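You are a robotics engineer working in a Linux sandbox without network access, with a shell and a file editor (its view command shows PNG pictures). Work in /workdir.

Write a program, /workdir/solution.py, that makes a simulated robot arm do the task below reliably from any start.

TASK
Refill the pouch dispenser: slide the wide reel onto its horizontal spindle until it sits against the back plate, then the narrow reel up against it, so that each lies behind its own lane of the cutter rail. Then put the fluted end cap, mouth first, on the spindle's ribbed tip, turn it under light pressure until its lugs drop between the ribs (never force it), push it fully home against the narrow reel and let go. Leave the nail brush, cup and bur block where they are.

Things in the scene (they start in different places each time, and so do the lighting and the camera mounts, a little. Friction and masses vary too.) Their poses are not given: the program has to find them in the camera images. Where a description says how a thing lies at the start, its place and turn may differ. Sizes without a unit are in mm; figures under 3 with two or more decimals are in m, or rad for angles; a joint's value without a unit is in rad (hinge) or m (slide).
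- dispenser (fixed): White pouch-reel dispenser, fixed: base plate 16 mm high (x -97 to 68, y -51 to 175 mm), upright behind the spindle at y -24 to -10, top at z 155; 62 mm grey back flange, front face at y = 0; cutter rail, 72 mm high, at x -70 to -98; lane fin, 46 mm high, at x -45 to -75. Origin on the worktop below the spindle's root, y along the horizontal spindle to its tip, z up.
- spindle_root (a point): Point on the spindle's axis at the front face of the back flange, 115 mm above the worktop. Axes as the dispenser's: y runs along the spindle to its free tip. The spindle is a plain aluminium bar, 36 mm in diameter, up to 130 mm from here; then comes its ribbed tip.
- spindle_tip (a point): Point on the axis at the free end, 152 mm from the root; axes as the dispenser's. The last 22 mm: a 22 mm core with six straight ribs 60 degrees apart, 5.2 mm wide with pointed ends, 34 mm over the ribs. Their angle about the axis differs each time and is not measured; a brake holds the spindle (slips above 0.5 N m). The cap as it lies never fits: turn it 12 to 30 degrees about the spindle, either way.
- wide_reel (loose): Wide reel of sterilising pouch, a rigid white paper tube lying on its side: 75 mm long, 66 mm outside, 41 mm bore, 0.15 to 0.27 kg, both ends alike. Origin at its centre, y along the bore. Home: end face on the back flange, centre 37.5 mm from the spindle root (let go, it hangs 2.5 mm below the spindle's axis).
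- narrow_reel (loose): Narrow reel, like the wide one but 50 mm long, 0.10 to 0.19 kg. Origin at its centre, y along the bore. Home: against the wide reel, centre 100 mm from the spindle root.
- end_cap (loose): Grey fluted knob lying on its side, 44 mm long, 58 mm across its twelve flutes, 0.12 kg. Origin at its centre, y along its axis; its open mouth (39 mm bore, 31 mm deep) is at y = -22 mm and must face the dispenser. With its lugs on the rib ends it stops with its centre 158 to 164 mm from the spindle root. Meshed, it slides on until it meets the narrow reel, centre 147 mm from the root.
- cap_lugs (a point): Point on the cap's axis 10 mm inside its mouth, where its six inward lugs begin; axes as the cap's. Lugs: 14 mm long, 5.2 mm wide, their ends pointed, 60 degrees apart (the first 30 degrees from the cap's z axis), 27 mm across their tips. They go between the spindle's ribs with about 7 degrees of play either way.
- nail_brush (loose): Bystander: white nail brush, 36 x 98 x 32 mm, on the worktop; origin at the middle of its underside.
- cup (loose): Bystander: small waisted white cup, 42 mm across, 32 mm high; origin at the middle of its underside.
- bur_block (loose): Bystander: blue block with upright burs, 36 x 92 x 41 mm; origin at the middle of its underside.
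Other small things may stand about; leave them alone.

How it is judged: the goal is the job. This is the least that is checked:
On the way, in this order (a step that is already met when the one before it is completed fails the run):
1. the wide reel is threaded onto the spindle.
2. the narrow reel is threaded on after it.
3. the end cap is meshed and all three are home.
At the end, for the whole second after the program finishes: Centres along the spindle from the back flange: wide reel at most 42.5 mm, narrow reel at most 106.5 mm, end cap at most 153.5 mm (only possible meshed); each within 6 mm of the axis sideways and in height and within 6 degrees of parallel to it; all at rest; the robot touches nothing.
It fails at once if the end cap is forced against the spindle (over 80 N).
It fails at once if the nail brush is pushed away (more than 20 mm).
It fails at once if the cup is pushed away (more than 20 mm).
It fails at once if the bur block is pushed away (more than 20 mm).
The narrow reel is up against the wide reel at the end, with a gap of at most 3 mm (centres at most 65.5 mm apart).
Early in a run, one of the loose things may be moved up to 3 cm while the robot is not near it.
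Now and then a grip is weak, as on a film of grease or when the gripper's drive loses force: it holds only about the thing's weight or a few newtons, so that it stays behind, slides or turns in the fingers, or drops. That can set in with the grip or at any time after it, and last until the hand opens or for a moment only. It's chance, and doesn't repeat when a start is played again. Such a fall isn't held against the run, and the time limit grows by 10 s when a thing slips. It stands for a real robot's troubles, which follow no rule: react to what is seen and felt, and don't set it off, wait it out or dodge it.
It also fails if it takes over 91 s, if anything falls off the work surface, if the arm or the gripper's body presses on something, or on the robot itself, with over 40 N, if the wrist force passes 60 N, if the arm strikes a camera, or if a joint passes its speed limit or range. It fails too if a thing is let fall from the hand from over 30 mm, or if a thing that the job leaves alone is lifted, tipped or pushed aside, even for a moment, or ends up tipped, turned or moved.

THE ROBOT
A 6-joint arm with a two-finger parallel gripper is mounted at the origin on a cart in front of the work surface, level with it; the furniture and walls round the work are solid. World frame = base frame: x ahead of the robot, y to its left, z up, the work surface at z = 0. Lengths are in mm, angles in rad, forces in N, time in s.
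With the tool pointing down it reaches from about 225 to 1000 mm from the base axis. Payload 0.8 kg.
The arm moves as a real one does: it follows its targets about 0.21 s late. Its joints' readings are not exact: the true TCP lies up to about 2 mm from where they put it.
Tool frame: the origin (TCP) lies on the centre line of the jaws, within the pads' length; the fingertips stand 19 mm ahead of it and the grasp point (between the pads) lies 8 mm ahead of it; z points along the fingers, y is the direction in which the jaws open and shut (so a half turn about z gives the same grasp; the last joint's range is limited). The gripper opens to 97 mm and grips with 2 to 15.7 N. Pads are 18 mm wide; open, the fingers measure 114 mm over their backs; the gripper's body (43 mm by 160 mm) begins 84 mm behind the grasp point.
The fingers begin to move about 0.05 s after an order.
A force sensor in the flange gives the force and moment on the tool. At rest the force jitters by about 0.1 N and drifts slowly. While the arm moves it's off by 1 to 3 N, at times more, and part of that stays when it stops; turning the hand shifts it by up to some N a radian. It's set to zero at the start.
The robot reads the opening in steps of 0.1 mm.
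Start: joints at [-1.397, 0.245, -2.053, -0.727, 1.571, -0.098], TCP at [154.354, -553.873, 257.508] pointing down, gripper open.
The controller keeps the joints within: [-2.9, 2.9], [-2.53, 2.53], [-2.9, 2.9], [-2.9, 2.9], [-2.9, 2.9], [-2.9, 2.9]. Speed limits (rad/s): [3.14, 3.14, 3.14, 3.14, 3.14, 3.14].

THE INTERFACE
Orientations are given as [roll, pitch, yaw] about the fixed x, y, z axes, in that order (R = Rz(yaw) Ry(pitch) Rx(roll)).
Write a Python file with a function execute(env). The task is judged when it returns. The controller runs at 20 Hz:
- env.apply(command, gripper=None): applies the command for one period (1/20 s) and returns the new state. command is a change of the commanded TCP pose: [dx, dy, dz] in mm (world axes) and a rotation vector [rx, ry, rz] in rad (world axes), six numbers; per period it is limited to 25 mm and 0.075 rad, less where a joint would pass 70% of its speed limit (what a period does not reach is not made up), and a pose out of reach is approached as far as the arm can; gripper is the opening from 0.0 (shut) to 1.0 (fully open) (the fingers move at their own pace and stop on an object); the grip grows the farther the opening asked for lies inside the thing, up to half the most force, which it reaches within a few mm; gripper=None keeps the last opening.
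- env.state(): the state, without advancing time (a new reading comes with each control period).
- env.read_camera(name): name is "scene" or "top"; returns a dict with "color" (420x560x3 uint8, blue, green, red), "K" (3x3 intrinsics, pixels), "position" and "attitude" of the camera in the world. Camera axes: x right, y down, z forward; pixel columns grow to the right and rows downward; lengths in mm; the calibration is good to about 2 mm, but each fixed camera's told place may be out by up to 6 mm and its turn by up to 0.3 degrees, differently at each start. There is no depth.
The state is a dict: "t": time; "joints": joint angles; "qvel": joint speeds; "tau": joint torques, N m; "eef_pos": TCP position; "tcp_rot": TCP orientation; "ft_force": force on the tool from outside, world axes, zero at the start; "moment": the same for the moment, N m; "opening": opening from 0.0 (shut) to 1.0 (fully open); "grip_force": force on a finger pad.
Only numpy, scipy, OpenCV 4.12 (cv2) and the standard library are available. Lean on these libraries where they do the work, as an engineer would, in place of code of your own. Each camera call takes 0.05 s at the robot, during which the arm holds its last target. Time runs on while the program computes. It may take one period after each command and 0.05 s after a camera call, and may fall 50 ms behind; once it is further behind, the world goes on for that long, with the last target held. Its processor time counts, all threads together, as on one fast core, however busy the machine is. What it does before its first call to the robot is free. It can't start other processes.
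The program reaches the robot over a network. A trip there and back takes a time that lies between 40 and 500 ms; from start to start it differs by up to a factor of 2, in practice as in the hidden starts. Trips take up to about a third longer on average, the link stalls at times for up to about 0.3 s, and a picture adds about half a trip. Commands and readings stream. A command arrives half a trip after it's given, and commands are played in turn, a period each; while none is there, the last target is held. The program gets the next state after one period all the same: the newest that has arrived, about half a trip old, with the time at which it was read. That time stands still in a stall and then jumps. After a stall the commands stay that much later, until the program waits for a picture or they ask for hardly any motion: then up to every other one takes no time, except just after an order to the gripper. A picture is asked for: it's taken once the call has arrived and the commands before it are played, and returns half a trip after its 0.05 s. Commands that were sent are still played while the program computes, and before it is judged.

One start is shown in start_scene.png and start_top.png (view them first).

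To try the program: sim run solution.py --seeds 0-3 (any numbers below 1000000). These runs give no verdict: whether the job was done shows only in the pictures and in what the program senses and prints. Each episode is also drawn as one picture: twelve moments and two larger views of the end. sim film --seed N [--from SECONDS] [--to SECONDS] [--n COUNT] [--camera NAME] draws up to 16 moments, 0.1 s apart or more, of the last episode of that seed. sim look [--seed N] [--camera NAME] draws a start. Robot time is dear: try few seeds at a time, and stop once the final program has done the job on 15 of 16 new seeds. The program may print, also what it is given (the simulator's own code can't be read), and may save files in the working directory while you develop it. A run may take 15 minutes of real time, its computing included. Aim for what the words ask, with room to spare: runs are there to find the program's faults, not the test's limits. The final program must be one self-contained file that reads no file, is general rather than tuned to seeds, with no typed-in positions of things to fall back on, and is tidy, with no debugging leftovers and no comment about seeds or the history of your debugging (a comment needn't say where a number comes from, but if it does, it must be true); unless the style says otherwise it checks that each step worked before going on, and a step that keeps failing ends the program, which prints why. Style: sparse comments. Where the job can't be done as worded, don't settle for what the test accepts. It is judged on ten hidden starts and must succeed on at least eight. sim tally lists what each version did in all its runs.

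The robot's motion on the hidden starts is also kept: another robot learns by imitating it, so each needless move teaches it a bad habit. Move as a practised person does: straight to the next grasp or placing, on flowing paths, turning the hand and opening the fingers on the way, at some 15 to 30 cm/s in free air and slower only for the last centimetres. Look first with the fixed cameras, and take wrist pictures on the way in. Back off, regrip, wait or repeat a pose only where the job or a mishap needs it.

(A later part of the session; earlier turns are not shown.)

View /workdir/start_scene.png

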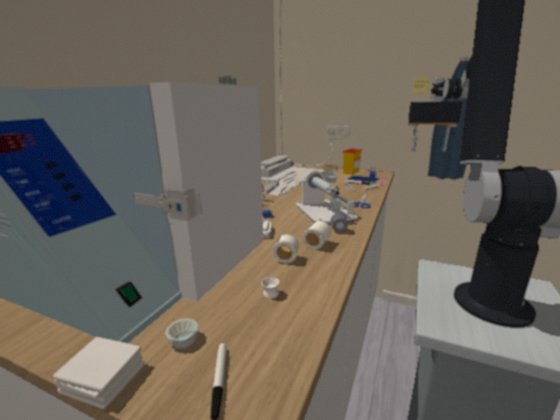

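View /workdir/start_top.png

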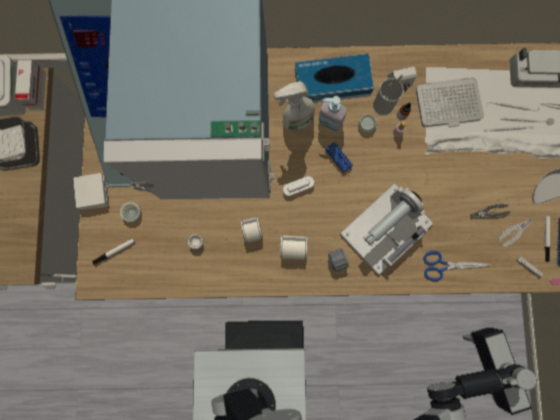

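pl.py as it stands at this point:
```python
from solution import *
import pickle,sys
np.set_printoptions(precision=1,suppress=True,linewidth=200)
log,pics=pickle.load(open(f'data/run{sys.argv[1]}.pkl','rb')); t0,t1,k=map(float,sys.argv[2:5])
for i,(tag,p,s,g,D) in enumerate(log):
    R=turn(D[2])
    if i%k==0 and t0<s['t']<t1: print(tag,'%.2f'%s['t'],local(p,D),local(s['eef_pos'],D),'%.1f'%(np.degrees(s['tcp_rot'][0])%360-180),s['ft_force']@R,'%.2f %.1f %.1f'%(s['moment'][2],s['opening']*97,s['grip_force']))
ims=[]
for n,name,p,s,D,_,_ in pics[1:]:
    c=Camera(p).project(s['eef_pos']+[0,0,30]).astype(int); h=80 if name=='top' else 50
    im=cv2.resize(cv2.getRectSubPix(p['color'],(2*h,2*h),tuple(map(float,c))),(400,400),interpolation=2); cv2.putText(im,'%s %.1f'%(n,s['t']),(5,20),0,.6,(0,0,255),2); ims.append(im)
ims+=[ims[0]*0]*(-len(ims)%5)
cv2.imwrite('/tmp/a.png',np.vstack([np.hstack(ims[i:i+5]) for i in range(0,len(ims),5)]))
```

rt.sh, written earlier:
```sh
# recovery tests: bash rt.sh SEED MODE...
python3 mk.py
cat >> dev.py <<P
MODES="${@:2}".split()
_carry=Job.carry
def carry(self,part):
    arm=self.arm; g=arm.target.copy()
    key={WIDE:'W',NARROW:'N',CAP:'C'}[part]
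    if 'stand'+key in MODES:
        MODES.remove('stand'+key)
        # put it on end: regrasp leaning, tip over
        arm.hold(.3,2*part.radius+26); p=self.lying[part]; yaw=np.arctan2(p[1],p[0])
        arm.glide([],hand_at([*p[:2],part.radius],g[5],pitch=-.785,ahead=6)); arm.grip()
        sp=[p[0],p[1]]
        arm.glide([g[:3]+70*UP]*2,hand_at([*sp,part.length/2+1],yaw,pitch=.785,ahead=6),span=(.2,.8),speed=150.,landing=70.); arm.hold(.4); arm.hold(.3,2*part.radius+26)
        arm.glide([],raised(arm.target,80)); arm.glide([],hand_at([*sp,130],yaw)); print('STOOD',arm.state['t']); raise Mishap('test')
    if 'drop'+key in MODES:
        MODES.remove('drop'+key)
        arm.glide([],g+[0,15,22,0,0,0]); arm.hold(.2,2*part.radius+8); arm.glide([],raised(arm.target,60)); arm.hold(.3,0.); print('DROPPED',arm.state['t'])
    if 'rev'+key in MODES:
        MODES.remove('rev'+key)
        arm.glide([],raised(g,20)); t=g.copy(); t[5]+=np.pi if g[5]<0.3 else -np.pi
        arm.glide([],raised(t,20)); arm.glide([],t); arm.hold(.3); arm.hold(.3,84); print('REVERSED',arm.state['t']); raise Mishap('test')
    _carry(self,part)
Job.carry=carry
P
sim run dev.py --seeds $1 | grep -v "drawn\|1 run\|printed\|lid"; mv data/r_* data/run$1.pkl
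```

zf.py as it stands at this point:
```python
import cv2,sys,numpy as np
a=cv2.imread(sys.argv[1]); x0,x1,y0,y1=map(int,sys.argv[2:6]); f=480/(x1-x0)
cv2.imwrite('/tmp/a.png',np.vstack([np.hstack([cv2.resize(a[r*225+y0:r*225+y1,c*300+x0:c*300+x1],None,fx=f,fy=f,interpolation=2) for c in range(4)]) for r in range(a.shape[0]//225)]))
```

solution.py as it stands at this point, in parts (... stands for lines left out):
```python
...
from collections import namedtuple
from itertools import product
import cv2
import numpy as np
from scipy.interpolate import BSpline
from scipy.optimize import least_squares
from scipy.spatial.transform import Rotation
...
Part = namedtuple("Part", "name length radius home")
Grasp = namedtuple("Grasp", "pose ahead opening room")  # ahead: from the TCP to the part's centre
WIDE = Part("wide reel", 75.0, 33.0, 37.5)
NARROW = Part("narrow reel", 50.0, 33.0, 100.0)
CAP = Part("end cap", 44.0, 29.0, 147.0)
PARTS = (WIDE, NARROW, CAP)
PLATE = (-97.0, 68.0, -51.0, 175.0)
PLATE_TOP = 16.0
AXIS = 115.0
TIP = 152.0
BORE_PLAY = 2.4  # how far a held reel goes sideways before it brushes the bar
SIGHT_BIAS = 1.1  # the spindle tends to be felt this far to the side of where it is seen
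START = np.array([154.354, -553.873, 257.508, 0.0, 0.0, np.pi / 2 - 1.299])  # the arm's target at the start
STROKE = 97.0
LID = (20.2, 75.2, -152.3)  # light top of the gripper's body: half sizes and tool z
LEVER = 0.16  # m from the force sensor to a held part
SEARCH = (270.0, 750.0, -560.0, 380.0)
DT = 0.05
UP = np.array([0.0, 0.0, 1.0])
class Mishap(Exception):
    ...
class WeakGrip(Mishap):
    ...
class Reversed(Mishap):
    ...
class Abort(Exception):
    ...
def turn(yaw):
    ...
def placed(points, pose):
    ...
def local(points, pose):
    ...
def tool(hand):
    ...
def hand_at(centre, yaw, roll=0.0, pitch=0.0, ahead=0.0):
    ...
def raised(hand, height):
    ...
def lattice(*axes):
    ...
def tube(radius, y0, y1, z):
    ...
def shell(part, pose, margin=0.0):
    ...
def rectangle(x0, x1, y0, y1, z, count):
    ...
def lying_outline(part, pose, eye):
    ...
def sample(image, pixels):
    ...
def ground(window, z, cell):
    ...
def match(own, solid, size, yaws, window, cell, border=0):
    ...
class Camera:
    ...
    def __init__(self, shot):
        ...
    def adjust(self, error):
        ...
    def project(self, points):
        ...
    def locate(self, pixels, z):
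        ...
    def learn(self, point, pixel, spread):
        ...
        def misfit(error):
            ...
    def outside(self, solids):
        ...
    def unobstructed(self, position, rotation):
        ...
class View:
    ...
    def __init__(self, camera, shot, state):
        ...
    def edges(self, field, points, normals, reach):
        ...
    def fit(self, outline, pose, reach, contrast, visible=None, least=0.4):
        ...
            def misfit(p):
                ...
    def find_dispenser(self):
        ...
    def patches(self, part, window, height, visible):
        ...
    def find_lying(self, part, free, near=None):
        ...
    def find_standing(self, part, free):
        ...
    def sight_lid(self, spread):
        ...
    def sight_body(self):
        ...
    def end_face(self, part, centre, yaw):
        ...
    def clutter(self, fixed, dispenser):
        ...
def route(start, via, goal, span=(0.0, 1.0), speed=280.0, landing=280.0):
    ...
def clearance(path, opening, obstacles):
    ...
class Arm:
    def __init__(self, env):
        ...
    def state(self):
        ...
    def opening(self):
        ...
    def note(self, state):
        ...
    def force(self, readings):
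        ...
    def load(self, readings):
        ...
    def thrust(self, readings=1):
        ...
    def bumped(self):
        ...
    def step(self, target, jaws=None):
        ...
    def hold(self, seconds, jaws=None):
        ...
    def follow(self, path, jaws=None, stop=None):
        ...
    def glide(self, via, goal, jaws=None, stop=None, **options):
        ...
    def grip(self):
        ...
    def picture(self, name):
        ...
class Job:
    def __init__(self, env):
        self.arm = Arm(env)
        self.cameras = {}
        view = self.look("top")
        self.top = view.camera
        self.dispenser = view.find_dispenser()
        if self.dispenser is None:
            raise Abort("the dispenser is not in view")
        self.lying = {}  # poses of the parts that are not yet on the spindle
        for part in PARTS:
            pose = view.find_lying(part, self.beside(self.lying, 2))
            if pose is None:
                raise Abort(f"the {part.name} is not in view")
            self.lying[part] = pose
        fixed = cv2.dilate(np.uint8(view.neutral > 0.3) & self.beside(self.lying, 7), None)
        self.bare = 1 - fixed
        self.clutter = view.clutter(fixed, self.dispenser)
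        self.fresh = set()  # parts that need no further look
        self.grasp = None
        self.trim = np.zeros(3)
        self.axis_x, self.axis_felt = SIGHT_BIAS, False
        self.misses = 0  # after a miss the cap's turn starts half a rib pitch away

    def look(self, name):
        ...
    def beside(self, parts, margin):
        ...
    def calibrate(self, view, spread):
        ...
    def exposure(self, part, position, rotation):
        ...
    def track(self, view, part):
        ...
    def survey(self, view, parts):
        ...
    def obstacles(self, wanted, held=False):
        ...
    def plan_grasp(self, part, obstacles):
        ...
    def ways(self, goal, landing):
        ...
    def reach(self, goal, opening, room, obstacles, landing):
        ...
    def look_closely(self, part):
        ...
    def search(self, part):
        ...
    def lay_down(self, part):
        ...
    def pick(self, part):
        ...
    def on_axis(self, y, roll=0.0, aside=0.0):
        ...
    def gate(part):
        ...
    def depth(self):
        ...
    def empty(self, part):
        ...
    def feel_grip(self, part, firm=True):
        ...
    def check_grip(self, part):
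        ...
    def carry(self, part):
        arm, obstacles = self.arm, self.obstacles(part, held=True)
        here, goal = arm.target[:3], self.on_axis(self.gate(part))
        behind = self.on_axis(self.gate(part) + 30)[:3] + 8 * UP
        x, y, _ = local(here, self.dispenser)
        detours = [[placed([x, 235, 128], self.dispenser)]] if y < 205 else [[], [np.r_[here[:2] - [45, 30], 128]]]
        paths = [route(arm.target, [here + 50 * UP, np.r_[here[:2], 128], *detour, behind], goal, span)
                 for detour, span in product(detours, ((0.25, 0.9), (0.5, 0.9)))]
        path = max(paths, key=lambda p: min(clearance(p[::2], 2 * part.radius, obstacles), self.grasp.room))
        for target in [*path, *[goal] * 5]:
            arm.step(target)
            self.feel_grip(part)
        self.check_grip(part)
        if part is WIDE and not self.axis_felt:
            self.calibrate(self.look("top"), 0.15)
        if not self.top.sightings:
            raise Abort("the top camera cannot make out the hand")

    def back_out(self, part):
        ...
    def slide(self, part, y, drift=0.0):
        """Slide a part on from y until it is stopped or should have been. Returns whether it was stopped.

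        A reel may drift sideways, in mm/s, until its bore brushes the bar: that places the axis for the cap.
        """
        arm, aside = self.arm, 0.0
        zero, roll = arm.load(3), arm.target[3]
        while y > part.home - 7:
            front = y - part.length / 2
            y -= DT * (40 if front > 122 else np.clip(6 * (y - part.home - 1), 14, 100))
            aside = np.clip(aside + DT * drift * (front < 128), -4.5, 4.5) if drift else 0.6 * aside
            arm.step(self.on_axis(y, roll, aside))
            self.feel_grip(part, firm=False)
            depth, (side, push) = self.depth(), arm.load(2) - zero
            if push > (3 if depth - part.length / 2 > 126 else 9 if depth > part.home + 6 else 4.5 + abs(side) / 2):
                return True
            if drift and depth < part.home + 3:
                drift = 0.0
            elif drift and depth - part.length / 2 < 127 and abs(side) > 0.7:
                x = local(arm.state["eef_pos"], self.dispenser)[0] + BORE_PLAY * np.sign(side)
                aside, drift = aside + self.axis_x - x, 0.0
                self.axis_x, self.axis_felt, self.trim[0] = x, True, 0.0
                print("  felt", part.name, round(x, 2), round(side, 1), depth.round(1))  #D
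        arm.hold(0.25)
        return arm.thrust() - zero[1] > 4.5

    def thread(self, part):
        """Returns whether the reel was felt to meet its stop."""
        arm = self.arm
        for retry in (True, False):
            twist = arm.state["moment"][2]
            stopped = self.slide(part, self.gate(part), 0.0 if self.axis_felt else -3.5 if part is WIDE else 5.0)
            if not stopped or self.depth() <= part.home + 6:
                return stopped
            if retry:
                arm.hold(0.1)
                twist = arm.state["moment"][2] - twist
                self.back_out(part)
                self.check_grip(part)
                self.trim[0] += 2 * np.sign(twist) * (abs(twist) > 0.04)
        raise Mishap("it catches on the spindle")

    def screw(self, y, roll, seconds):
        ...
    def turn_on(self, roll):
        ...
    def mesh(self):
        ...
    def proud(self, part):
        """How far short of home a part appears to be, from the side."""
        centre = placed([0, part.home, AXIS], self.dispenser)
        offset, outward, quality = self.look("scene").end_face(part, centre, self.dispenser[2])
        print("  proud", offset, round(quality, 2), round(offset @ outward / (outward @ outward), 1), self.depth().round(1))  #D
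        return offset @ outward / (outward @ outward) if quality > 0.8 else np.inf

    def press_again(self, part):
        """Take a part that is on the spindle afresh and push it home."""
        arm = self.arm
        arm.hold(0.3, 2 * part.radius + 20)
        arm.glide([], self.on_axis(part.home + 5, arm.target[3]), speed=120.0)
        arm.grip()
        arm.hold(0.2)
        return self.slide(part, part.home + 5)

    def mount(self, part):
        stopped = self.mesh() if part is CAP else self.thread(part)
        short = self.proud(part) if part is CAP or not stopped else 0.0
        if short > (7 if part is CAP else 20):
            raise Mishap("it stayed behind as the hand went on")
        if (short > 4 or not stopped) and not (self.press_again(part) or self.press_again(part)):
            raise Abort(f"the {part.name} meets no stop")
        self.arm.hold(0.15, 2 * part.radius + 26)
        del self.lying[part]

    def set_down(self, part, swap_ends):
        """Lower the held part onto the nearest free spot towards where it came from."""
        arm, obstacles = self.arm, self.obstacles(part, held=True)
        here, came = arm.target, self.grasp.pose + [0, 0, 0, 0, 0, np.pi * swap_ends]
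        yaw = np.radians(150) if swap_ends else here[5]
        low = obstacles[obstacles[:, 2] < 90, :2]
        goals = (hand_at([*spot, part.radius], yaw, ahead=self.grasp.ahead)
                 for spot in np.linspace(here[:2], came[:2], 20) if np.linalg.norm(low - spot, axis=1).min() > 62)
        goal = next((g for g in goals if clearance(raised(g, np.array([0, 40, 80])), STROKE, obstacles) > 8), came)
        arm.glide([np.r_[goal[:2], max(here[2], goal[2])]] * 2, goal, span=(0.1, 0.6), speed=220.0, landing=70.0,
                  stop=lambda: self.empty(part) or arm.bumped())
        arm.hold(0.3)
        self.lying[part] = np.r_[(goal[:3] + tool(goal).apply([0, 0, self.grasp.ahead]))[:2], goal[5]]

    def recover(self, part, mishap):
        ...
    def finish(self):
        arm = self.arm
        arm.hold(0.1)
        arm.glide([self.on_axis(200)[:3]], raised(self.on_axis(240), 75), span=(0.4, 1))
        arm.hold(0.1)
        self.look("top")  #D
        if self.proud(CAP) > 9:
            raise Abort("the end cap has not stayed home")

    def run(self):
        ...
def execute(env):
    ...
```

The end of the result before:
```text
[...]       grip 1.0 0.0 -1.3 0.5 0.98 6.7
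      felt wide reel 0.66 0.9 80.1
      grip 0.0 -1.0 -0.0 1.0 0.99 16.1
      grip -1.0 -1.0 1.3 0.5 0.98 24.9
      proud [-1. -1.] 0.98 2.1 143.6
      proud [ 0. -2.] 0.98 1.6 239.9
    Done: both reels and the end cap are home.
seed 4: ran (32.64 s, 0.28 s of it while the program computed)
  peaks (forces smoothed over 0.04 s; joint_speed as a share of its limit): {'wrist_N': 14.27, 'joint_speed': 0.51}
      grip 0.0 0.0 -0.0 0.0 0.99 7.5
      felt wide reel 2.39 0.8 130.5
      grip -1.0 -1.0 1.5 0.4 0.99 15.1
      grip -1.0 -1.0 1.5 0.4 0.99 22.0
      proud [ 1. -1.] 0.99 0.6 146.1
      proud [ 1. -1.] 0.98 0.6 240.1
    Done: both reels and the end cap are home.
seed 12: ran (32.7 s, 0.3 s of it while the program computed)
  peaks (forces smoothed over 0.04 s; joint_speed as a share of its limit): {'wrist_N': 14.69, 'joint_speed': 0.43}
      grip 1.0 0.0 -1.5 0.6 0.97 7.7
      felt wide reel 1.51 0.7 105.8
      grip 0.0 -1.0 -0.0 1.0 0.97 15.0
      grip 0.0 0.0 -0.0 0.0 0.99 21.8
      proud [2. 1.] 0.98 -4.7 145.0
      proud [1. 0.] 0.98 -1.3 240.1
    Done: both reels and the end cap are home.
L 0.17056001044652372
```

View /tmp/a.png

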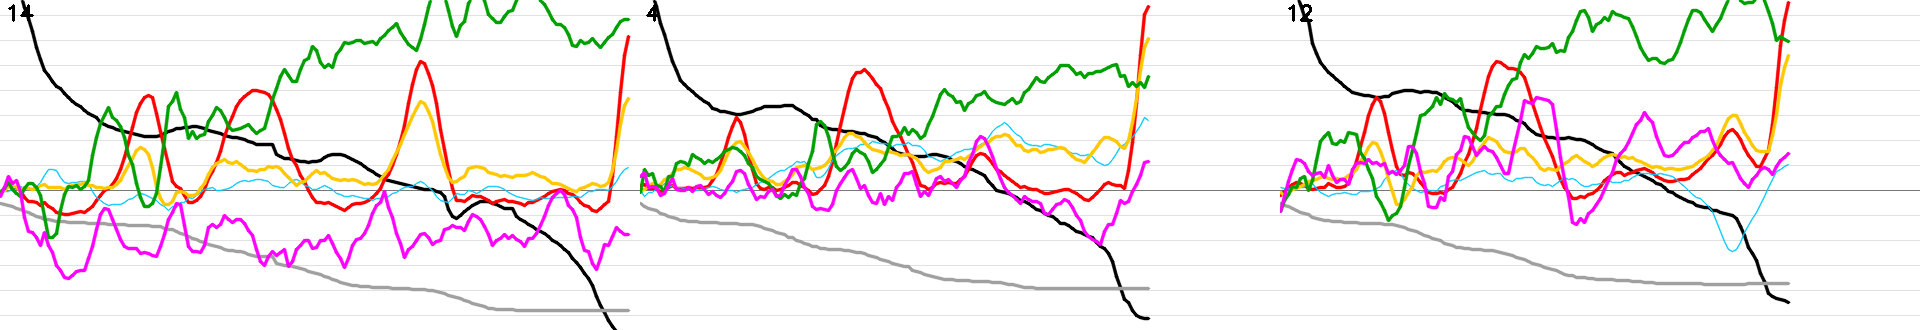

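```bash
cd /workdir && cat /tmp/h.py - <<'E' | python3 -
rep('''            self.feel_grip(part, firm=False)
            depth, (side, push) = self.depth(), arm.load(2) - zero
''','''            depth, (side, push) = self.depth(), arm.load(2) - zero
            left_at = depth + part.length / 2 + 12
            if arm.opening < 2 * part.radius - 1.2 and left_at < TIP - 3:  # it has stayed behind on the bar
                return self.press_again(part, left_at)
            self.feel_grip(part, firm=False)
''')
between("    def proud","    def set_down",'''    def cap_short(self):
        """How far short of home the cap appears to be, from the side."""
        centre = placed([self.axis_x, CAP.home, AXIS], self.dispenser)
        offset, outward, quality = self.look("scene").end_face(CAP, centre, self.dispenser[2])
        print("  proud", offset, round(quality, 2), round(offset @ outward / (outward @ outward), 1), self.depth().round(1))  #D
        return offset @ outward / (outward @ outward) if quality > 0.8 else np.inf

    def press_again(self, part, y):
        """Take a part that is on the spindle afresh, at y, and push it home."""
        arm = self.arm
        print(f"Taking the {part.name} afresh on the spindle.")
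        arm.hold(0.4, 2 * part.radius + 20)
        self.trim[1] = 0.0
        arm.glide([], self.on_axis(y, arm.target[3]), speed=150.0)
        arm.grip()
        arm.hold(0.3)
        return self.slide(part, y)

    def mount(self, part):
        stopped = self.mesh() if part is CAP else self.thread(part)
        short = self.cap_short() if part is CAP else 0.0
        if short > 7.5:
            raise Mishap("it stayed behind as the hand went on")
        if short > 5 or not stopped:
            if not any(self.press_again(part, part.home + part.length / 5) for _ in range(3)):
                raise Abort(f"the {part.name} meets no stop")
        self.arm.hold(0.15, 2 * part.radius + 26)
        del self.lying[part]

''')
rep("if self.proud(CAP) > 9:","if self.cap_short() > 9:")
E
grep -n "self.proud" solution.py; python3 - <<'E'
import pickle,numpy as np
for sd in (4,12,14,20,22,23):
    log,pics=pickle.load(open(f'/workdir/data/run{sd}.pkl','rb'))
    print(sd,[ (round(l[2]['t'],1)) for l in log if l[0]=='press_again'][:1])
E
cat >> rt.sh <<'E'
E
sed -i 's/^Job.carry=carry/Job.carry=carry\nif "slip" in MODES:\n    _step=Arm.step\n    def step(self,target,jaws=None):\n        import sys\n        f=sys._getframe(1)\n        if f.f_code.co_name=="slide" and "slip" in MODES and f.f_locals["y"]<115:\n            jaws=72.\n            if f.f_locals["y"]<75: jaws=0.; MODES.remove("slip")\n        _step(self,target,jaws)\n    Arm.step=step/' rt.sh; bash rt.sh 12 slip | grep -v find; python3 pl.py 12 9 16 3 | cut -c1-110
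```

```text
4 []
12 []
14 []
20 []
22 []
23 []
seed 12: ran (41.84 s, 0.28 s of it while the program computed)
  peaks (forces smoothed over 0.04 s; joint_speed as a share of its limit): {'wrist_N': 14.32, 'joint_speed': 0.43}
      grip 1.0 0.0 -1.5 0.6 0.98 7.7
      felt wide reel 1.39 1.3 87.0
    Taking the wide reel afresh on the spindle.
    Taking the wide reel afresh on the spindle.
    Taking the wide reel afresh on the spindle.
      grip -1.0 -1.0 1.5 0.5 0.97 24.0
      grip 0.0 -2.0 -0.0 2.0 0.98 30.8
      proud [1. 1.] 0.98 -3.4 145.7
      proud [ 0. -2.] 0.98 4.1 240.2
    Done: both reels and the end cap are home.
slide 9.05 [  0.2 145.7 108. ] [  1.1 169.5 108. ] -0.0 [-0.1  0.8 -1.8] 0.01 66.1 7.8
slide 9.20 [ -0.3 130.7 108. ] [  0.9 163.1 107.9] -0.0 [-0.9  0.1 -2. ] 0.01 66.1 7.8
slide 9.34 [ -0.8 115.7 108. ] [  0.6 152.4 108. ] -0.0 [-0.6  0.8 -2.4] 0.01 66.1 7.8
slide 9.48 [ -1.4 100.7 108. ] [  0.1 139.  108. ] 0.0 [-0.   0.5 -1.7] 0.01 66.1 7.8
slide 9.66 [ -1.9  85.7 108. ] [ -0.2 121.1 108.7] 0.1 [0.1 0.3 0.3] 0.03 71.5 0.0
slide 9.81 [ -2.4  70.7 108. ] [ -0.9 106.5 108.4] 0.0 [ 0.3  0.6 -0.6] 0.02 72.0 0.0
slide 9.95 [ -2.9  55.7 108. ] [ -1.5  92.6 108.1] 0.0 [-0.3  1.2  0.7] 0.05 70.2 0.1
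slide 10.09 [ -0.2  45.2 108. ] [ -0.9  79.9 107.7] 0.1 [1.4 4.1 1.4] 0.03 65.7 7.8
slide 10.26 [  1.   41.6 108. ] [ -1.   63.4 107.8] 0.1 [2.8 5.5 2.1] 0.08 65.7 7.7
slide 10.40 [  1.3  39.5 108. ] [ -0.8  51.6 107.5] 0.0 [-0.6  3.3  1.9] 0.10 65.7 7.7
slide 10.56 [  1.4  37.4 108. ] [ -0.6  44.1 107.4] -0.1 [-2.3  2.3  0.8] 0.14 65.7 7.8
slide 10.69 [  1.4  35.3 108. ] [ -0.3  41.1 107.4] -0.1 [-3.   2.6  0.6] 0.19 65.7 7.7
slide 10.86 [  1.4  33.2 108. ] [  0.2  38.6 107.5] -0.1 [-4.3  2.8  0.5] 0.22 65.7 7.7
slide 10.99 [  1.4  31.1 108. ] [  0.5  36.6 107.7] -0.1 [-4.3  2.9  0.6] 0.21 65.7 7.7
slide 11.15 [  1.4  31.1 108. ] [  0.8  34.2 107.8] -0.1 [-4.8  3.4 -0.7] 0.25 65.7 7.7
press_again 11.31 [  1.4  31.1 108. ] [  1.1  32.1 107.9] -0.1 [-4.9  3.3 -0.1] 0.23 65.7 7.7
press_again 11.45 [  1.4  31.1 108. ] [  1.2  31.4 107.9] -0.0 [-4.7  3.   0.3] 0.22 65.7 7.7
press_again 11.61 [  1.4  31.1 108. ] [  2.5  29.8 109.3] 0.2 [-0.2  0.9  0.6] 0.01 80.5 0.0
press_again 11.76 [  1.4  33.8 108. ] [  2.5  29.8 109.3] 0.2 [-0.4  1.   0.1] 0.03 85.8 0.0
press_again 11.91 [  1.4  46.5 108. ] [  2.4  29.7 109.3] 0.2 [-0.2  1.2  0.5] 0.03 85.9 0.0
press_again 12.06 [  1.4  52.5 108. ] [  2.   30.4 108.7] 0.1 [-0.5 -0.2  0.8] -0.01 85.9 0.0
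press_again 12.21 [  1.4  52.5 108. ] [ -1.3  40.  103.9] -0.1 [-1.7  0.3 -0.6] -0.02 85.9 0.0
press_again 12.37 [  1.4  52.5 108. ] [ -0.6  48.7 105.7] -0.1 [-0.7 -0.2 -0.4] -0.02 85.9 0.0
press_again 12.51 [  1.4  52.5 108. ] [  0.6  51.1 107.4] -0.0 [-0.4  0.2  0.2] -0.02 85.9 0.0
press_again 12.65 [  1.4  52.5 108. ] [  1.2  52.  107.8] -0.0 [-0.7  0.4 -0.1] -0.00 72.3 0.0
press_again 12.81 [  1.4  52.5 108. ] [  1.1  52.2 107.8] -0.0 [-0.9 -0.3 -0.8] 0.03 66.2 7.8
press_again 12.88 [  1.4  52.5 108. ] [  1.1  52.3 107.8] -0.0 [-0.8 -0.2 -0.9] 0.03 66.2 7.8
slide 13.11 [  1.4  43.3 108. ] [  1.2  52.5 107.8] -0.0 [-0.9 -0.2 -1.3] 0.04 66.2 7.8
slide 13.26 [  1.4  40.1 108. ] [  1.2  52.5 107.8] -0.0 [-1.5  0.1 -1.2] 0.05 66.2 7.8
slide 13.42 [  1.4  38.  108. ] [  2.1  50.5 109.1] -0.1 [-1.1  1.3 -2.3] 0.05 66.2 7.8
slide 13.56 [  1.4  35.9 108. ] [  3.3  45.1 110.1] -0.0 [-3.5  1.8 -0.5] 0.09 66.2 7.8
slide 13.70 [  1.4  33.8 108. ] [  2.8  40.8 109.1] -0.0 [-2.7  1.5 -0.9] 0.06 66.2 7.8
slide 13.85 [  1.4  31.7 108. ] [  2.1  37.5 108.6] -0.0 [-1.3  1.1 -0.5] 0.03 66.2 7.8
slide 13.98 [  1.4  30.3 108. ] [  1.8  35.3 108.3] 0.0 [-0.8  1.3 -0.4] 0.02 66.2 7.8
slide 14.16 [  1.4  30.3 108. ] [  1.5  32.8 108.1] 0.0 [-0.9  1.6 -0.3] 0.04 66.2 7.8
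press_again 14.31 [  1.4  30.3 108. ] [  1.4  31.  108. ] 0.0 [-1.2  1.6 -0.7] 0.03 66.2 7.8
press_again 14.44 [  1.4  30.3 108. ] [  1.4  30.5 108. ] 0.0 [-0.6  0.5 -0.1] -0.00 66.7 0.0
press_again 14.61 [  1.4  30.3 108. ] [  1.7  29.7 108.6] 0.0 [-0.8  0.5  0.1] 0.02 83.9 0.0
press_again 14.76 [  1.4  35.3 108. ] [  1.7  29.7 108.6] 0.0 [-0.6  0.1  0. ] -0.01 85.9 0.0
press_again 14.88 [  1.4  47.5 108. ] [  1.7  29.7 108.6] 0.0 [-0.8  0.3  0.1] 0.00 85.9 0.0
press_again 15.05 [  1.4  52.5 108. ] [  1.5  30.3 108.2] 0.0 [-1.  -0.3  0.1] -0.01 85.9 0.0
press_again 15.21 [  1.4  52.5 108. ] [ -1.5  40.3 104.1] -0.1 [-0.4 -0.  -0. ] -0.03 85.9 0.0
press_again 15.36 [  1.4  52.5 108. ] [ -0.6  48.4 106. ] -0.1 [-0.4 -0.  -0.5] 0.01 85.9 0.0
press_again 15.50 [  1.4  52.5 108. ] [  0.6  51.  107.5] -0.0 [0.1 0.9 0.1] 0.01 85.8 0.0
press_again 15.65 [  1.4  52.5 108. ] [  1.2  52.  107.8] 0.0 [-0.4  0.6  0.6] 0.01 68.7 0.0
press_again 15.80 [  1.4  52.5 108. ] [  1.3  52.2 107.9] -0.0 [-0.8 -0.5 -0.5] 0.01 66.2 7.8
press_again 15.96 [  1.4  52.5 108. ] [  1.4  52.5 107.9] 0.0 [-1.2  0.3 -0.2] -0.02 66.2 7.8
```

```bash
cd /workdir && cat /tmp/h.py - <<'E' | python3 -
rep("self.axis_x, self.axis_felt = SIGHT_BIAS, False","self.axis_x, self.felt = SIGHT_BIAS, {}  # the spindle's sideways place, and what each reel felt of it")
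rep("if part is WIDE and not self.axis_felt:","if part is WIDE and not self.felt:")
rep("        arm, aside = self.arm, 0.0\n","        arm, aside, most = self.arm, 0.0, BORE_PLAY + (0.8 if self.felt else 2.0)\n")
rep("(front < 128), -4.5, 4.5)","(front < 128), -most, most)")
between("                x = local(arm.state","                print(\"  felt\"",'''                self.felt[part] = local(arm.state["eef_pos"], self.dispenser)[0] + BORE_PLAY * np.sign(side)
                x = np.mean([*self.felt.values()])
                aside, drift = aside + self.axis_x + self.trim[0] - x, 0.0
                self.axis_x, self.trim[0] = x, 0.0
''')
rep("0.0 if self.axis_felt else -3.5 if part is WIDE else 5.0)","-3.5 if part is WIDE else 5.5)")
E
cp solution.py v5d.py; sed -i '/#D$/d' solution.py; awk 'length>120{print FILENAME": "FNR": "length}' solution.py; python3 -m pyflakes solution.py 2>&1 | head; sed -n '/def on_axis/,$p' solution.py
```

```text
solution.py: 880: 121
    def on_axis(self, y, roll=0.0, aside=0.0):
        """The hand pose that holds the part on the spindle's axis, its centre at y."""
        centre = placed(self.trim + [self.axis_x + aside, y, AXIS], self.dispenser)
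        return hand_at(centre, self.dispenser[2], roll, ahead=self.grasp.ahead)

    @staticmethod
    def gate(part):
        return TIP + part.length / 2 + 10

    def depth(self):
        """How far the held part's centre is from the spindle's root."""
        return local(self.arm.state["eef_pos"], self.dispenser)[1] - self.trim[1]

    def empty(self, part):
        return self.arm.opening < part.radius

    def feel_grip(self, part, firm=True):
        if self.arm.opening < 2 * part.radius - 1.2:
            raise Mishap("it slid out between the fingertips")
        recent = self.arm.history[-3:]
        if firm and all(s["opening"] * STROKE < 2 * part.radius + 1 and s["grip_force"] < 7.4 for s in recent):
            raise WeakGrip("the grip is weak")

    def check_grip(self, part):
        """Look whether the part still sits squarely in the fingers, and allow for a slight shift."""
        view = self.look("scene")
        view.sight_body()
        position, rotation = view.hand
        centre = position + rotation.apply([0, 0, self.grasp.ahead])
        (aside, up), outward, quality = view.end_face(part, centre, self.dispenser[2])
        # The jaws centre the part sideways, so a sideways look means that it sits forward or back.
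        back = aside * outward[0] / (outward[0] ** 2 + 0.1)
        sag = back * outward[1] - up
        self.feel_grip(part)
        if part is CAP and quality < 0.88:
            raise Reversed("its closed end is not to the rear")
        if quality < 0.85 or abs(aside) > 4.5 or abs(sag) > (3.5 if part is CAP else 4.5):
            raise Mishap("it has shifted in the fingers")
        self.grasp = self.grasp._replace(ahead=self.grasp.ahead + 0.8 * (sag - np.clip(sag, -0.7, 0.7)))
        self.trim[1] = -0.8 * back

    def carry(self, part):
        arm, obstacles = self.arm, self.obstacles(part, held=True)
        here, goal = arm.target[:3], self.on_axis(self.gate(part))
        behind = self.on_axis(self.gate(part) + 30)[:3] + 8 * UP
        x, y, _ = local(here, self.dispenser)
        detours = [[placed([x, 235, 128], self.dispenser)]] if y < 205 else [[], [np.r_[here[:2] - [45, 30], 128]]]
        paths = [route(arm.target, [here + 50 * UP, np.r_[here[:2], 128], *detour, behind], goal, span)
                 for detour, span in product(detours, ((0.25, 0.9), (0.5, 0.9)))]
        path = max(paths, key=lambda p: min(clearance(p[::2], 2 * part.radius, obstacles), self.grasp.room))
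        for target in [*path, *[goal] * 5]:
            arm.step(target)
            self.feel_grip(part)
        self.check_grip(part)
        if part is WIDE and not self.felt:
            self.calibrate(self.look("top"), 0.15)
        if not self.top.sightings:
            raise Abort("the top camera cannot make out the hand")

    def back_out(self, part):
        self.arm.glide([], self.on_axis(self.gate(part)), span=(0.7, 1), speed=90.0)
        self.arm.hold(0.3)

    def slide(self, part, y, drift=0.0):
        """Slide a part on from y until it is stopped or should have been. Returns whether it was stopped.

        A reel may drift sideways, in mm/s, until its bore brushes the bar: that places the axis for the cap.
        """
        arm, aside, most = self.arm, 0.0, BORE_PLAY + (0.8 if self.felt else 2.0)
        zero, roll = arm.load(3), arm.target[3]
        while y > part.home - 7:
            front = y - part.length / 2
            y -= DT * (40 if front > 122 else np.clip(6 * (y - part.home - 1), 14, 100))
            aside = np.clip(aside + DT * drift * (front < 128), -most, most) if drift else 0.6 * aside
            arm.step(self.on_axis(y, roll, aside))
            depth, (side, push) = self.depth(), arm.load(2) - zero
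            left_at = depth + part.length / 2 + 12
            if arm.opening < 2 * part.radius - 1.2 and left_at < TIP - 3:  # it has stayed behind on the bar
                return self.press_again(part, left_at)
            self.feel_grip(part, firm=False)
            if push > (3 if depth - part.length / 2 > 126 else 9 if depth > part.home + 6 else 4.5 + abs(side) / 2):
                return True
            if drift and depth < part.home + 3:
                drift = 0.0
            elif drift and depth - part.length / 2 < 127 and abs(side) > 0.7:
                self.felt[part] = local(arm.state["eef_pos"], self.dispenser)[0] + BORE_PLAY * np.sign(side)
                x = np.mean([*self.felt.values()])
                aside, drift = aside + self.axis_x + self.trim[0] - x, 0.0
                self.axis_x, self.trim[0] = x, 0.0
        arm.hold(0.25)
        return arm.thrust() - zero[1] > 4.5

    def thread(self, part):
        """Returns whether the reel was felt to meet its stop."""
        arm = self.arm
        for retry in (True, False):
            twist = arm.state["moment"][2]
            stopped = self.slide(part, self.gate(part), -3.5 if part is WIDE else 5.5)
            if not stopped or self.depth() <= part.home + 6:
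                return stopped
            if retry:
                arm.hold(0.1)
                twist = arm.state["moment"][2] - twist
                self.back_out(part)
                self.check_grip(part)
                self.trim[0] += 2 * np.sign(twist) * (abs(twist) > 0.04)
        raise Mishap("it catches on the spindle")

    def screw(self, y, roll, seconds):
        """Feed and turn the cap evenly from where it is."""
        start, goal = self.arm.target, self.on_axis(y, roll)
        for target in np.linspace(start, goal, round(seconds / DT) + 1)[1:]:
            self.arm.step(target)
            self.feel_grip(CAP)
        return y, roll

    def turn_on(self, roll):
        """Put the cap on turning, keep turning under light pressure until it drops in, and push it home.

        Returns True if it met the narrow reel, False if it went in without, None if it would not go in.
        """
        arm, frame, last = self.arm, turn(self.dispenser[2]), max(roll - np.radians(56), np.radians(-64))
        # The turn starts before the lugs touch: the joints take up their friction while the cap is free.
        y, roll = self.screw(165.5, roll - np.radians(12.5), 0.9)
        zero, rest, touched, resisted = arm.thrust(5), arm.force(5) @ frame, False, 0
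        sense, best, idle = -np.radians(1), np.inf, 0.0  # idle: degrees turned since the cap last got deeper
        for _ in range(round(10 / DT)):
            push, depth, side = arm.thrust() - zero, self.depth(), arm.force(3) @ frame - rest
            self.feel_grip(CAP, firm=depth > 154)
            resisted = resisted + 1 if push > 4.5 else 0
            if depth < 150 and resisted > 5 or depth < 152.5 and push > 9 or depth < CAP.home - 5:
                return push > 4.5
            if push > 9 or roll < last:
                break
            if push < 0.4:  # the sensor's zero shifts as the hand turns
                rest = rest + 0.2 * side
            elif depth < 155.5:
                side = side[::2] - [0, 0.4 * push]
                self.trim[::2] = np.clip(self.trim[::2] + 0.7 * DT * (side - np.clip(side, -1.3, 1.3)), -2, 2)
            if 156.5 < depth < best - 0.5:
                best, idle = depth, 0.0
            excess = push - np.interp(depth, [154.5, 157], [3.8, 0.7])
            if excess > 0 and depth > 158.5 and not touched:
                # This may be point on point, where turning under load would wedge the lugs, so ease the pressure.
                touched, degrees = True, np.interp(depth, [158.5, 161.5], [6, 10])
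                y, roll = self.screw(depth + 1, roll, 0.15)
                y, roll = self.screw(depth + 0.5, roll + 0.6 * degrees * sense, 0.045 * degrees)
                y, roll = self.screw(depth - 1.2, roll + 0.4 * degrees * sense, 0.035 * degrees)
            elif excess > 1.5 and depth > 153 and idle > 11:  # the gap lies the other way
                sense, best, idle = -sense, np.inf, 0.0
                y, roll = self.screw(depth + 1, roll + 15 * sense, 0.9)
                arm.hold(0.2)
            else:
                if excess > 0 and depth > 153 and idle <= 11:
                    # Feeding faster than the slope allows would tip the cap in the fingers.
                    rate, feed = 11.0, np.interp(excess, [0.8, 3.5], [3.5, -1])
                    y, idle = max(y, depth - 1.5), idle + DT * rate
                else:
                    rate, feed = 1.5 * (y > 156), 3.0 if excess > 0 else 4.5 if depth > 154.5 else 12.0
                y, roll = max(y - DT * feed, CAP.home - 7), roll + DT * rate * sense
                arm.step(self.on_axis(y, roll))
        return None

    def mesh(self):
        as_it_lay = self.grasp.pose[3]
        for retry in (False, True):
            if retry:
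                self.back_out(CAP)
                self.check_grip(CAP)
            roll = as_it_lay + self.misses % 2 * np.radians(30 if as_it_lay <= 0 else -30)
            if roll:
                self.arm.glide([], self.on_axis(self.gate(CAP), roll))
            stopped = self.turn_on(roll)
            if stopped is not None:
                return stopped
            self.misses += 1
        raise Mishap("its lugs find no gap")

    def cap_short(self):
        """How far short of home the cap appears to be, from the side."""
        centre = placed([self.axis_x, CAP.home, AXIS], self.dispenser)
        offset, outward, quality = self.look("scene").end_face(CAP, centre, self.dispenser[2])
        return offset @ outward / (outward @ outward) if quality > 0.8 else np.inf

    def press_again(self, part, y):
        """Take a part that is on the spindle afresh, at y, and push it home."""
        arm = self.arm
        print(f"Taking the {part.name} afresh on the spindle.")
        arm.hold(0.4, 2 * part.radius + 20)
        self.trim[1] = 0.0
        arm.glide([], self.on_axis(y, arm.target[3]), speed=150.0)
        arm.grip()
        arm.hold(0.3)
        return self.slide(part, y)

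    def mount(self, part):
        stopped = self.mesh() if part is CAP else self.thread(part)
        short = self.cap_short() if part is CAP else 0.0
        if short > 7.5:
            raise Mishap("it stayed behind as the hand went on")
        if short > 5 or not stopped:
            if not any(self.press_again(part, part.home + part.length / 5) for _ in range(3)):
                raise Abort(f"the {part.name} meets no stop")
        self.arm.hold(0.15, 2 * part.radius + 26)
        del self.lying[part]

    def set_down(self, part, swap_ends):
        """Lower the held part onto the nearest free spot towards where it came from."""
        arm, obstacles = self.arm, self.obstacles(part, held=True)
        here, came = arm.target, self.grasp.pose + [0, 0, 0, 0, 0, np.pi * swap_ends]
        yaw = np.radians(150) if swap_ends else here[5]
        low = obstacles[obstacles[:, 2] < 90, :2]
        goals = (hand_at([*spot, part.radius], yaw, ahead=self.grasp.ahead)
                 for spot in np.linspace(here[:2], came[:2], 20) if np.linalg.norm(low - spot, axis=1).min() > 62)
        goal = next((g for g in goals if clearance(raised(g, np.array([0, 40, 80])), STROKE, obstacles) > 8), came)
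        arm.glide([np.r_[goal[:2], max(here[2], goal[2])]] * 2, goal, span=(0.1, 0.6), speed=220.0, landing=70.0,
                  stop=lambda: self.empty(part) or arm.bumped())
        arm.hold(0.3)
        self.lying[part] = np.r_[(goal[:3] + tool(goal).apply([0, 0, self.grasp.ahead]))[:2], goal[5]]

    def recover(self, part, mishap):
        """Leave the part on the worktop and the hand open, ready to take it afresh."""
        arm = self.arm
        if arm.jaws > 0:
            return
        if self.depth() < self.gate(part) - 3 and np.hypot(*local(arm.target[:3], self.dispenser)[::2] - [0, AXIS]) < 20:
            self.back_out(part)
        if not self.empty(part):
            self.set_down(part, isinstance(mishap, Reversed))
        dropped = self.empty(part)
        arm.hold(0.25, 2 * part.radius + 26)
        if dropped and np.linalg.norm(arm.target[:2] - self.lying[part][:2]) > 60:
            self.search(part)
        elif not dropped and isinstance(mishap, WeakGrip):
            self.fresh.add(part)

    def finish(self):
        arm = self.arm
        arm.hold(0.1)
        arm.glide([self.on_axis(200)[:3]], raised(self.on_axis(240), 75), span=(0.4, 1))
        arm.hold(0.1)
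        if self.cap_short() > 9:
            raise Abort("the end cap has not stayed home")

    def run(self):
        for part in PARTS:
            for _ in range(5):
                try:
                    self.pick(part)
                    self.carry(part)
                    self.mount(part)
                    break
                except Mishap as mishap:
                    print(f"Trying the {part.name} again: {mishap}.")
                    self.recover(part, mishap)
            else:
                raise Abort(f"the {part.name} would not go on in five tries")
            if self.lying:
                self.survey(self.look("top"), self.lying)
        self.finish()


def execute(env):
    try:
        Job(env).run()
        print("Done: both reels and the end cap are home.")
    except Abort as reason:
        print(f"Stopped: {reason}.")
```

```bash
cd /workdir && cat /tmp/h.py - <<'E' | python3 -
rep('''        if self.depth() < self.gate(part) - 3 and np.hypot(*local(arm.target[:3], self.dispenser)[::2] - [0, AXIS]) < 20:
''','''        off_axis = np.hypot(*local(arm.target[:3], self.dispenser)[::2] - [0, AXIS])
        if self.depth() < self.gate(part) - 3 and off_axis < 20:
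''')
E
grep -n "#D\|seed" solution.py; sim run solution.py --seeds 100-103
```

```text
seed 100: ran (32.03 s, 0.28 s of it while the program computed)
  peaks (forces smoothed over 0.04 s; joint_speed as a share of its limit): {'wrist_N': 12.19, 'joint_speed': 0.45}
  printed:
    Done: both reels and the end cap are home.
seed 101: ran (32.01 s, 0.29 s of it while the program computed)
  peaks (forces smoothed over 0.04 s; joint_speed as a share of its limit): {'wrist_N': 13.75, 'joint_speed': 0.52}
  printed:
    Done: both reels and the end cap are home.
seed 102: ran (33.93 s, 0.29 s of it while the program computed)
  peaks (forces smoothed over 0.04 s; joint_speed as a share of its limit): {'wrist_N': 12.39, 'joint_speed': 0.49}
  printed:
    Done: both reels and the end cap are home.
seed 103: ran (35.33 s, 0.28 s of it while the program computed)
  peaks (forces smoothed over 0.04 s; joint_speed as a share of its limit): {'wrist_N': 13.28, 'joint_speed': 0.47}
  printed:
    Done: both reels and the end cap are home.
seed 100 drawn, picture: /workdir/pics/film_61_100.png
seed 101 drawn, picture: /workdir/pics/film_61_101.png
seed 102 drawn, picture: /workdir/pics/film_61_102.png
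seed 103 drawn, picture: /workdir/pics/film_61_103.png
4 run
```

View /workdir/pics/film_61_100.png

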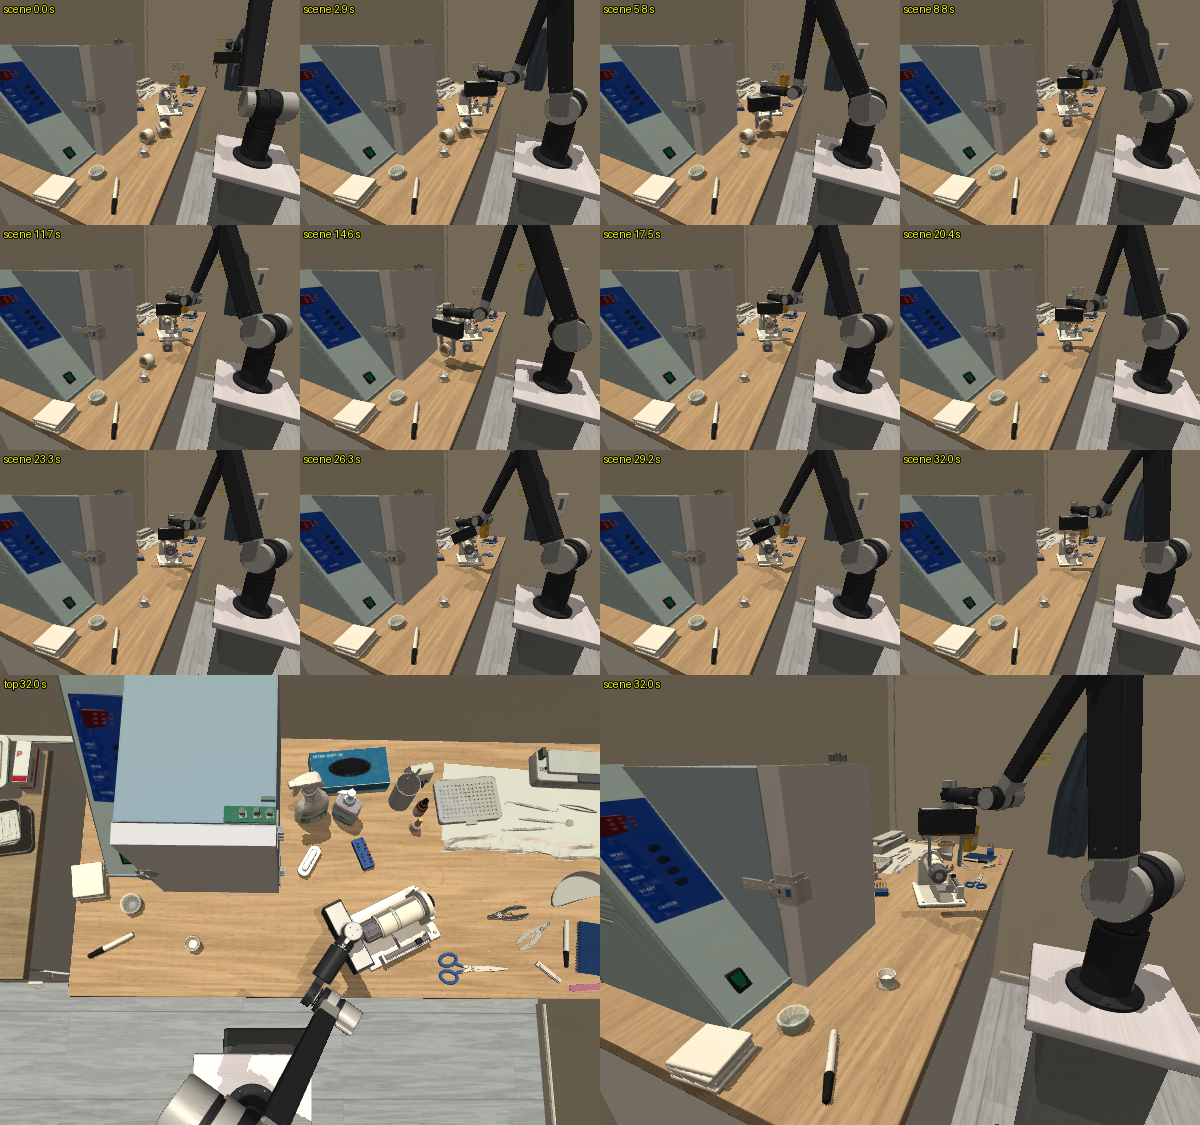

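```bash
cd /workdir && sim run solution.py --seeds 104-107 | grep -v "drawn\|printed"; sim run solution.py --seeds 108-111 | grep -v "drawn\|printed"
cat > ends.py <<'E'
import cv2,glob,sys,numpy as np,os
ims=[]
for s in sys.argv[1:]:
    f=max(glob.glob(f'pics/film_*_{s}.png'),key=os.path.getmtime); im=cv2.resize(cv2.imread(f)[675+150:675+320,290:470],None,fx=2.7,fy=2.7,interpolation=2)
    cv2.putText(im,s,(5,25),0,.9,(0,0,255),2); ims.append(im)
ims+=[ims[0]*0]*(-len(ims)%4)
cv2.imwrite('/tmp/a.png',np.vstack([np.hstack(ims[i:i+4]) for i in range(0,len(ims),4)]))
E
python3 ends.py $(seq 100 111)
```

View /tmp/a.png

```text
seed 104: ran (29.64 s, 0.3 s of it while the program computed)
  peaks (forces smoothed over 0.04 s; joint_speed as a share of its limit): {'wrist_N': 12.35, 'joint_speed': 0.46}
    Done: both reels and the end cap are home.
seed 105: ran (31.94 s, 0.28 s of it while the program computed)
  peaks (forces smoothed over 0.04 s; joint_speed as a share of its limit): {'wrist_N': 13.08, 'joint_speed': 0.4}
    Done: both reels and the end cap are home.
seed 106: ran (71.84 s, 0.29 s of it while the program computed)
  peaks (forces smoothed over 0.04 s; joint_speed as a share of its limit): {'wrist_N': 12.9, 'joint_speed': 0.45}
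    Trying the wide reel again: it has shifted in the fingers.
    Trying the narrow reel again: it has shifted in the fingers.
    Trying the end cap again: it has shifted in the fingers.
    Trying the end cap again: it has shifted in the fingers.
    Trying the end cap again: it has shifted in the fingers.
    Trying the end cap again: it has shifted in the fingers.
    Trying the end cap again: it has shifted in the fingers.
    Stopped: the end cap would not go on in five tries.
seed 107: ran (33.84 s, 0.28 s of it while the program computed)
  peaks (forces smoothed over 0.04 s; joint_speed as a share of its limit): {'wrist_N': 11.69, 'joint_speed': 0.46}
    Done: both reels and the end cap are home.
4 run
seed 108: ran (35.29 s, 0.28 s of it while the program computed)
  peaks (forces smoothed over 0.04 s; joint_speed as a share of its limit): {'wrist_N': 12.0, 'joint_speed': 0.51}
    Done: both reels and the end cap are home.
seed 109: ran (29.82 s, 0.27 s of it while the program computed)
  peaks (forces smoothed over 0.04 s; joint_speed as a share of its limit): {'wrist_N': 12.6, 'joint_speed': 0.52}
    Done: both reels and the end cap are home.
seed 110: ran (33.6 s, 0.27 s of it while the program computed)
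  peaks (forces smoothed over 0.04 s; joint_speed as a share of its limit): {'wrist_N': 12.08, 'joint_speed': 0.44}
    Done: both reels and the end cap are home.
seed 111: ran (32.92 s, 0.27 s of it while the program computed)
  peaks (forces smoothed over 0.04 s; joint_speed as a share of its limit): {'wrist_N': 13.24, 'joint_speed': 0.44}
    Done: both reels and the end cap are home.
4 run
```

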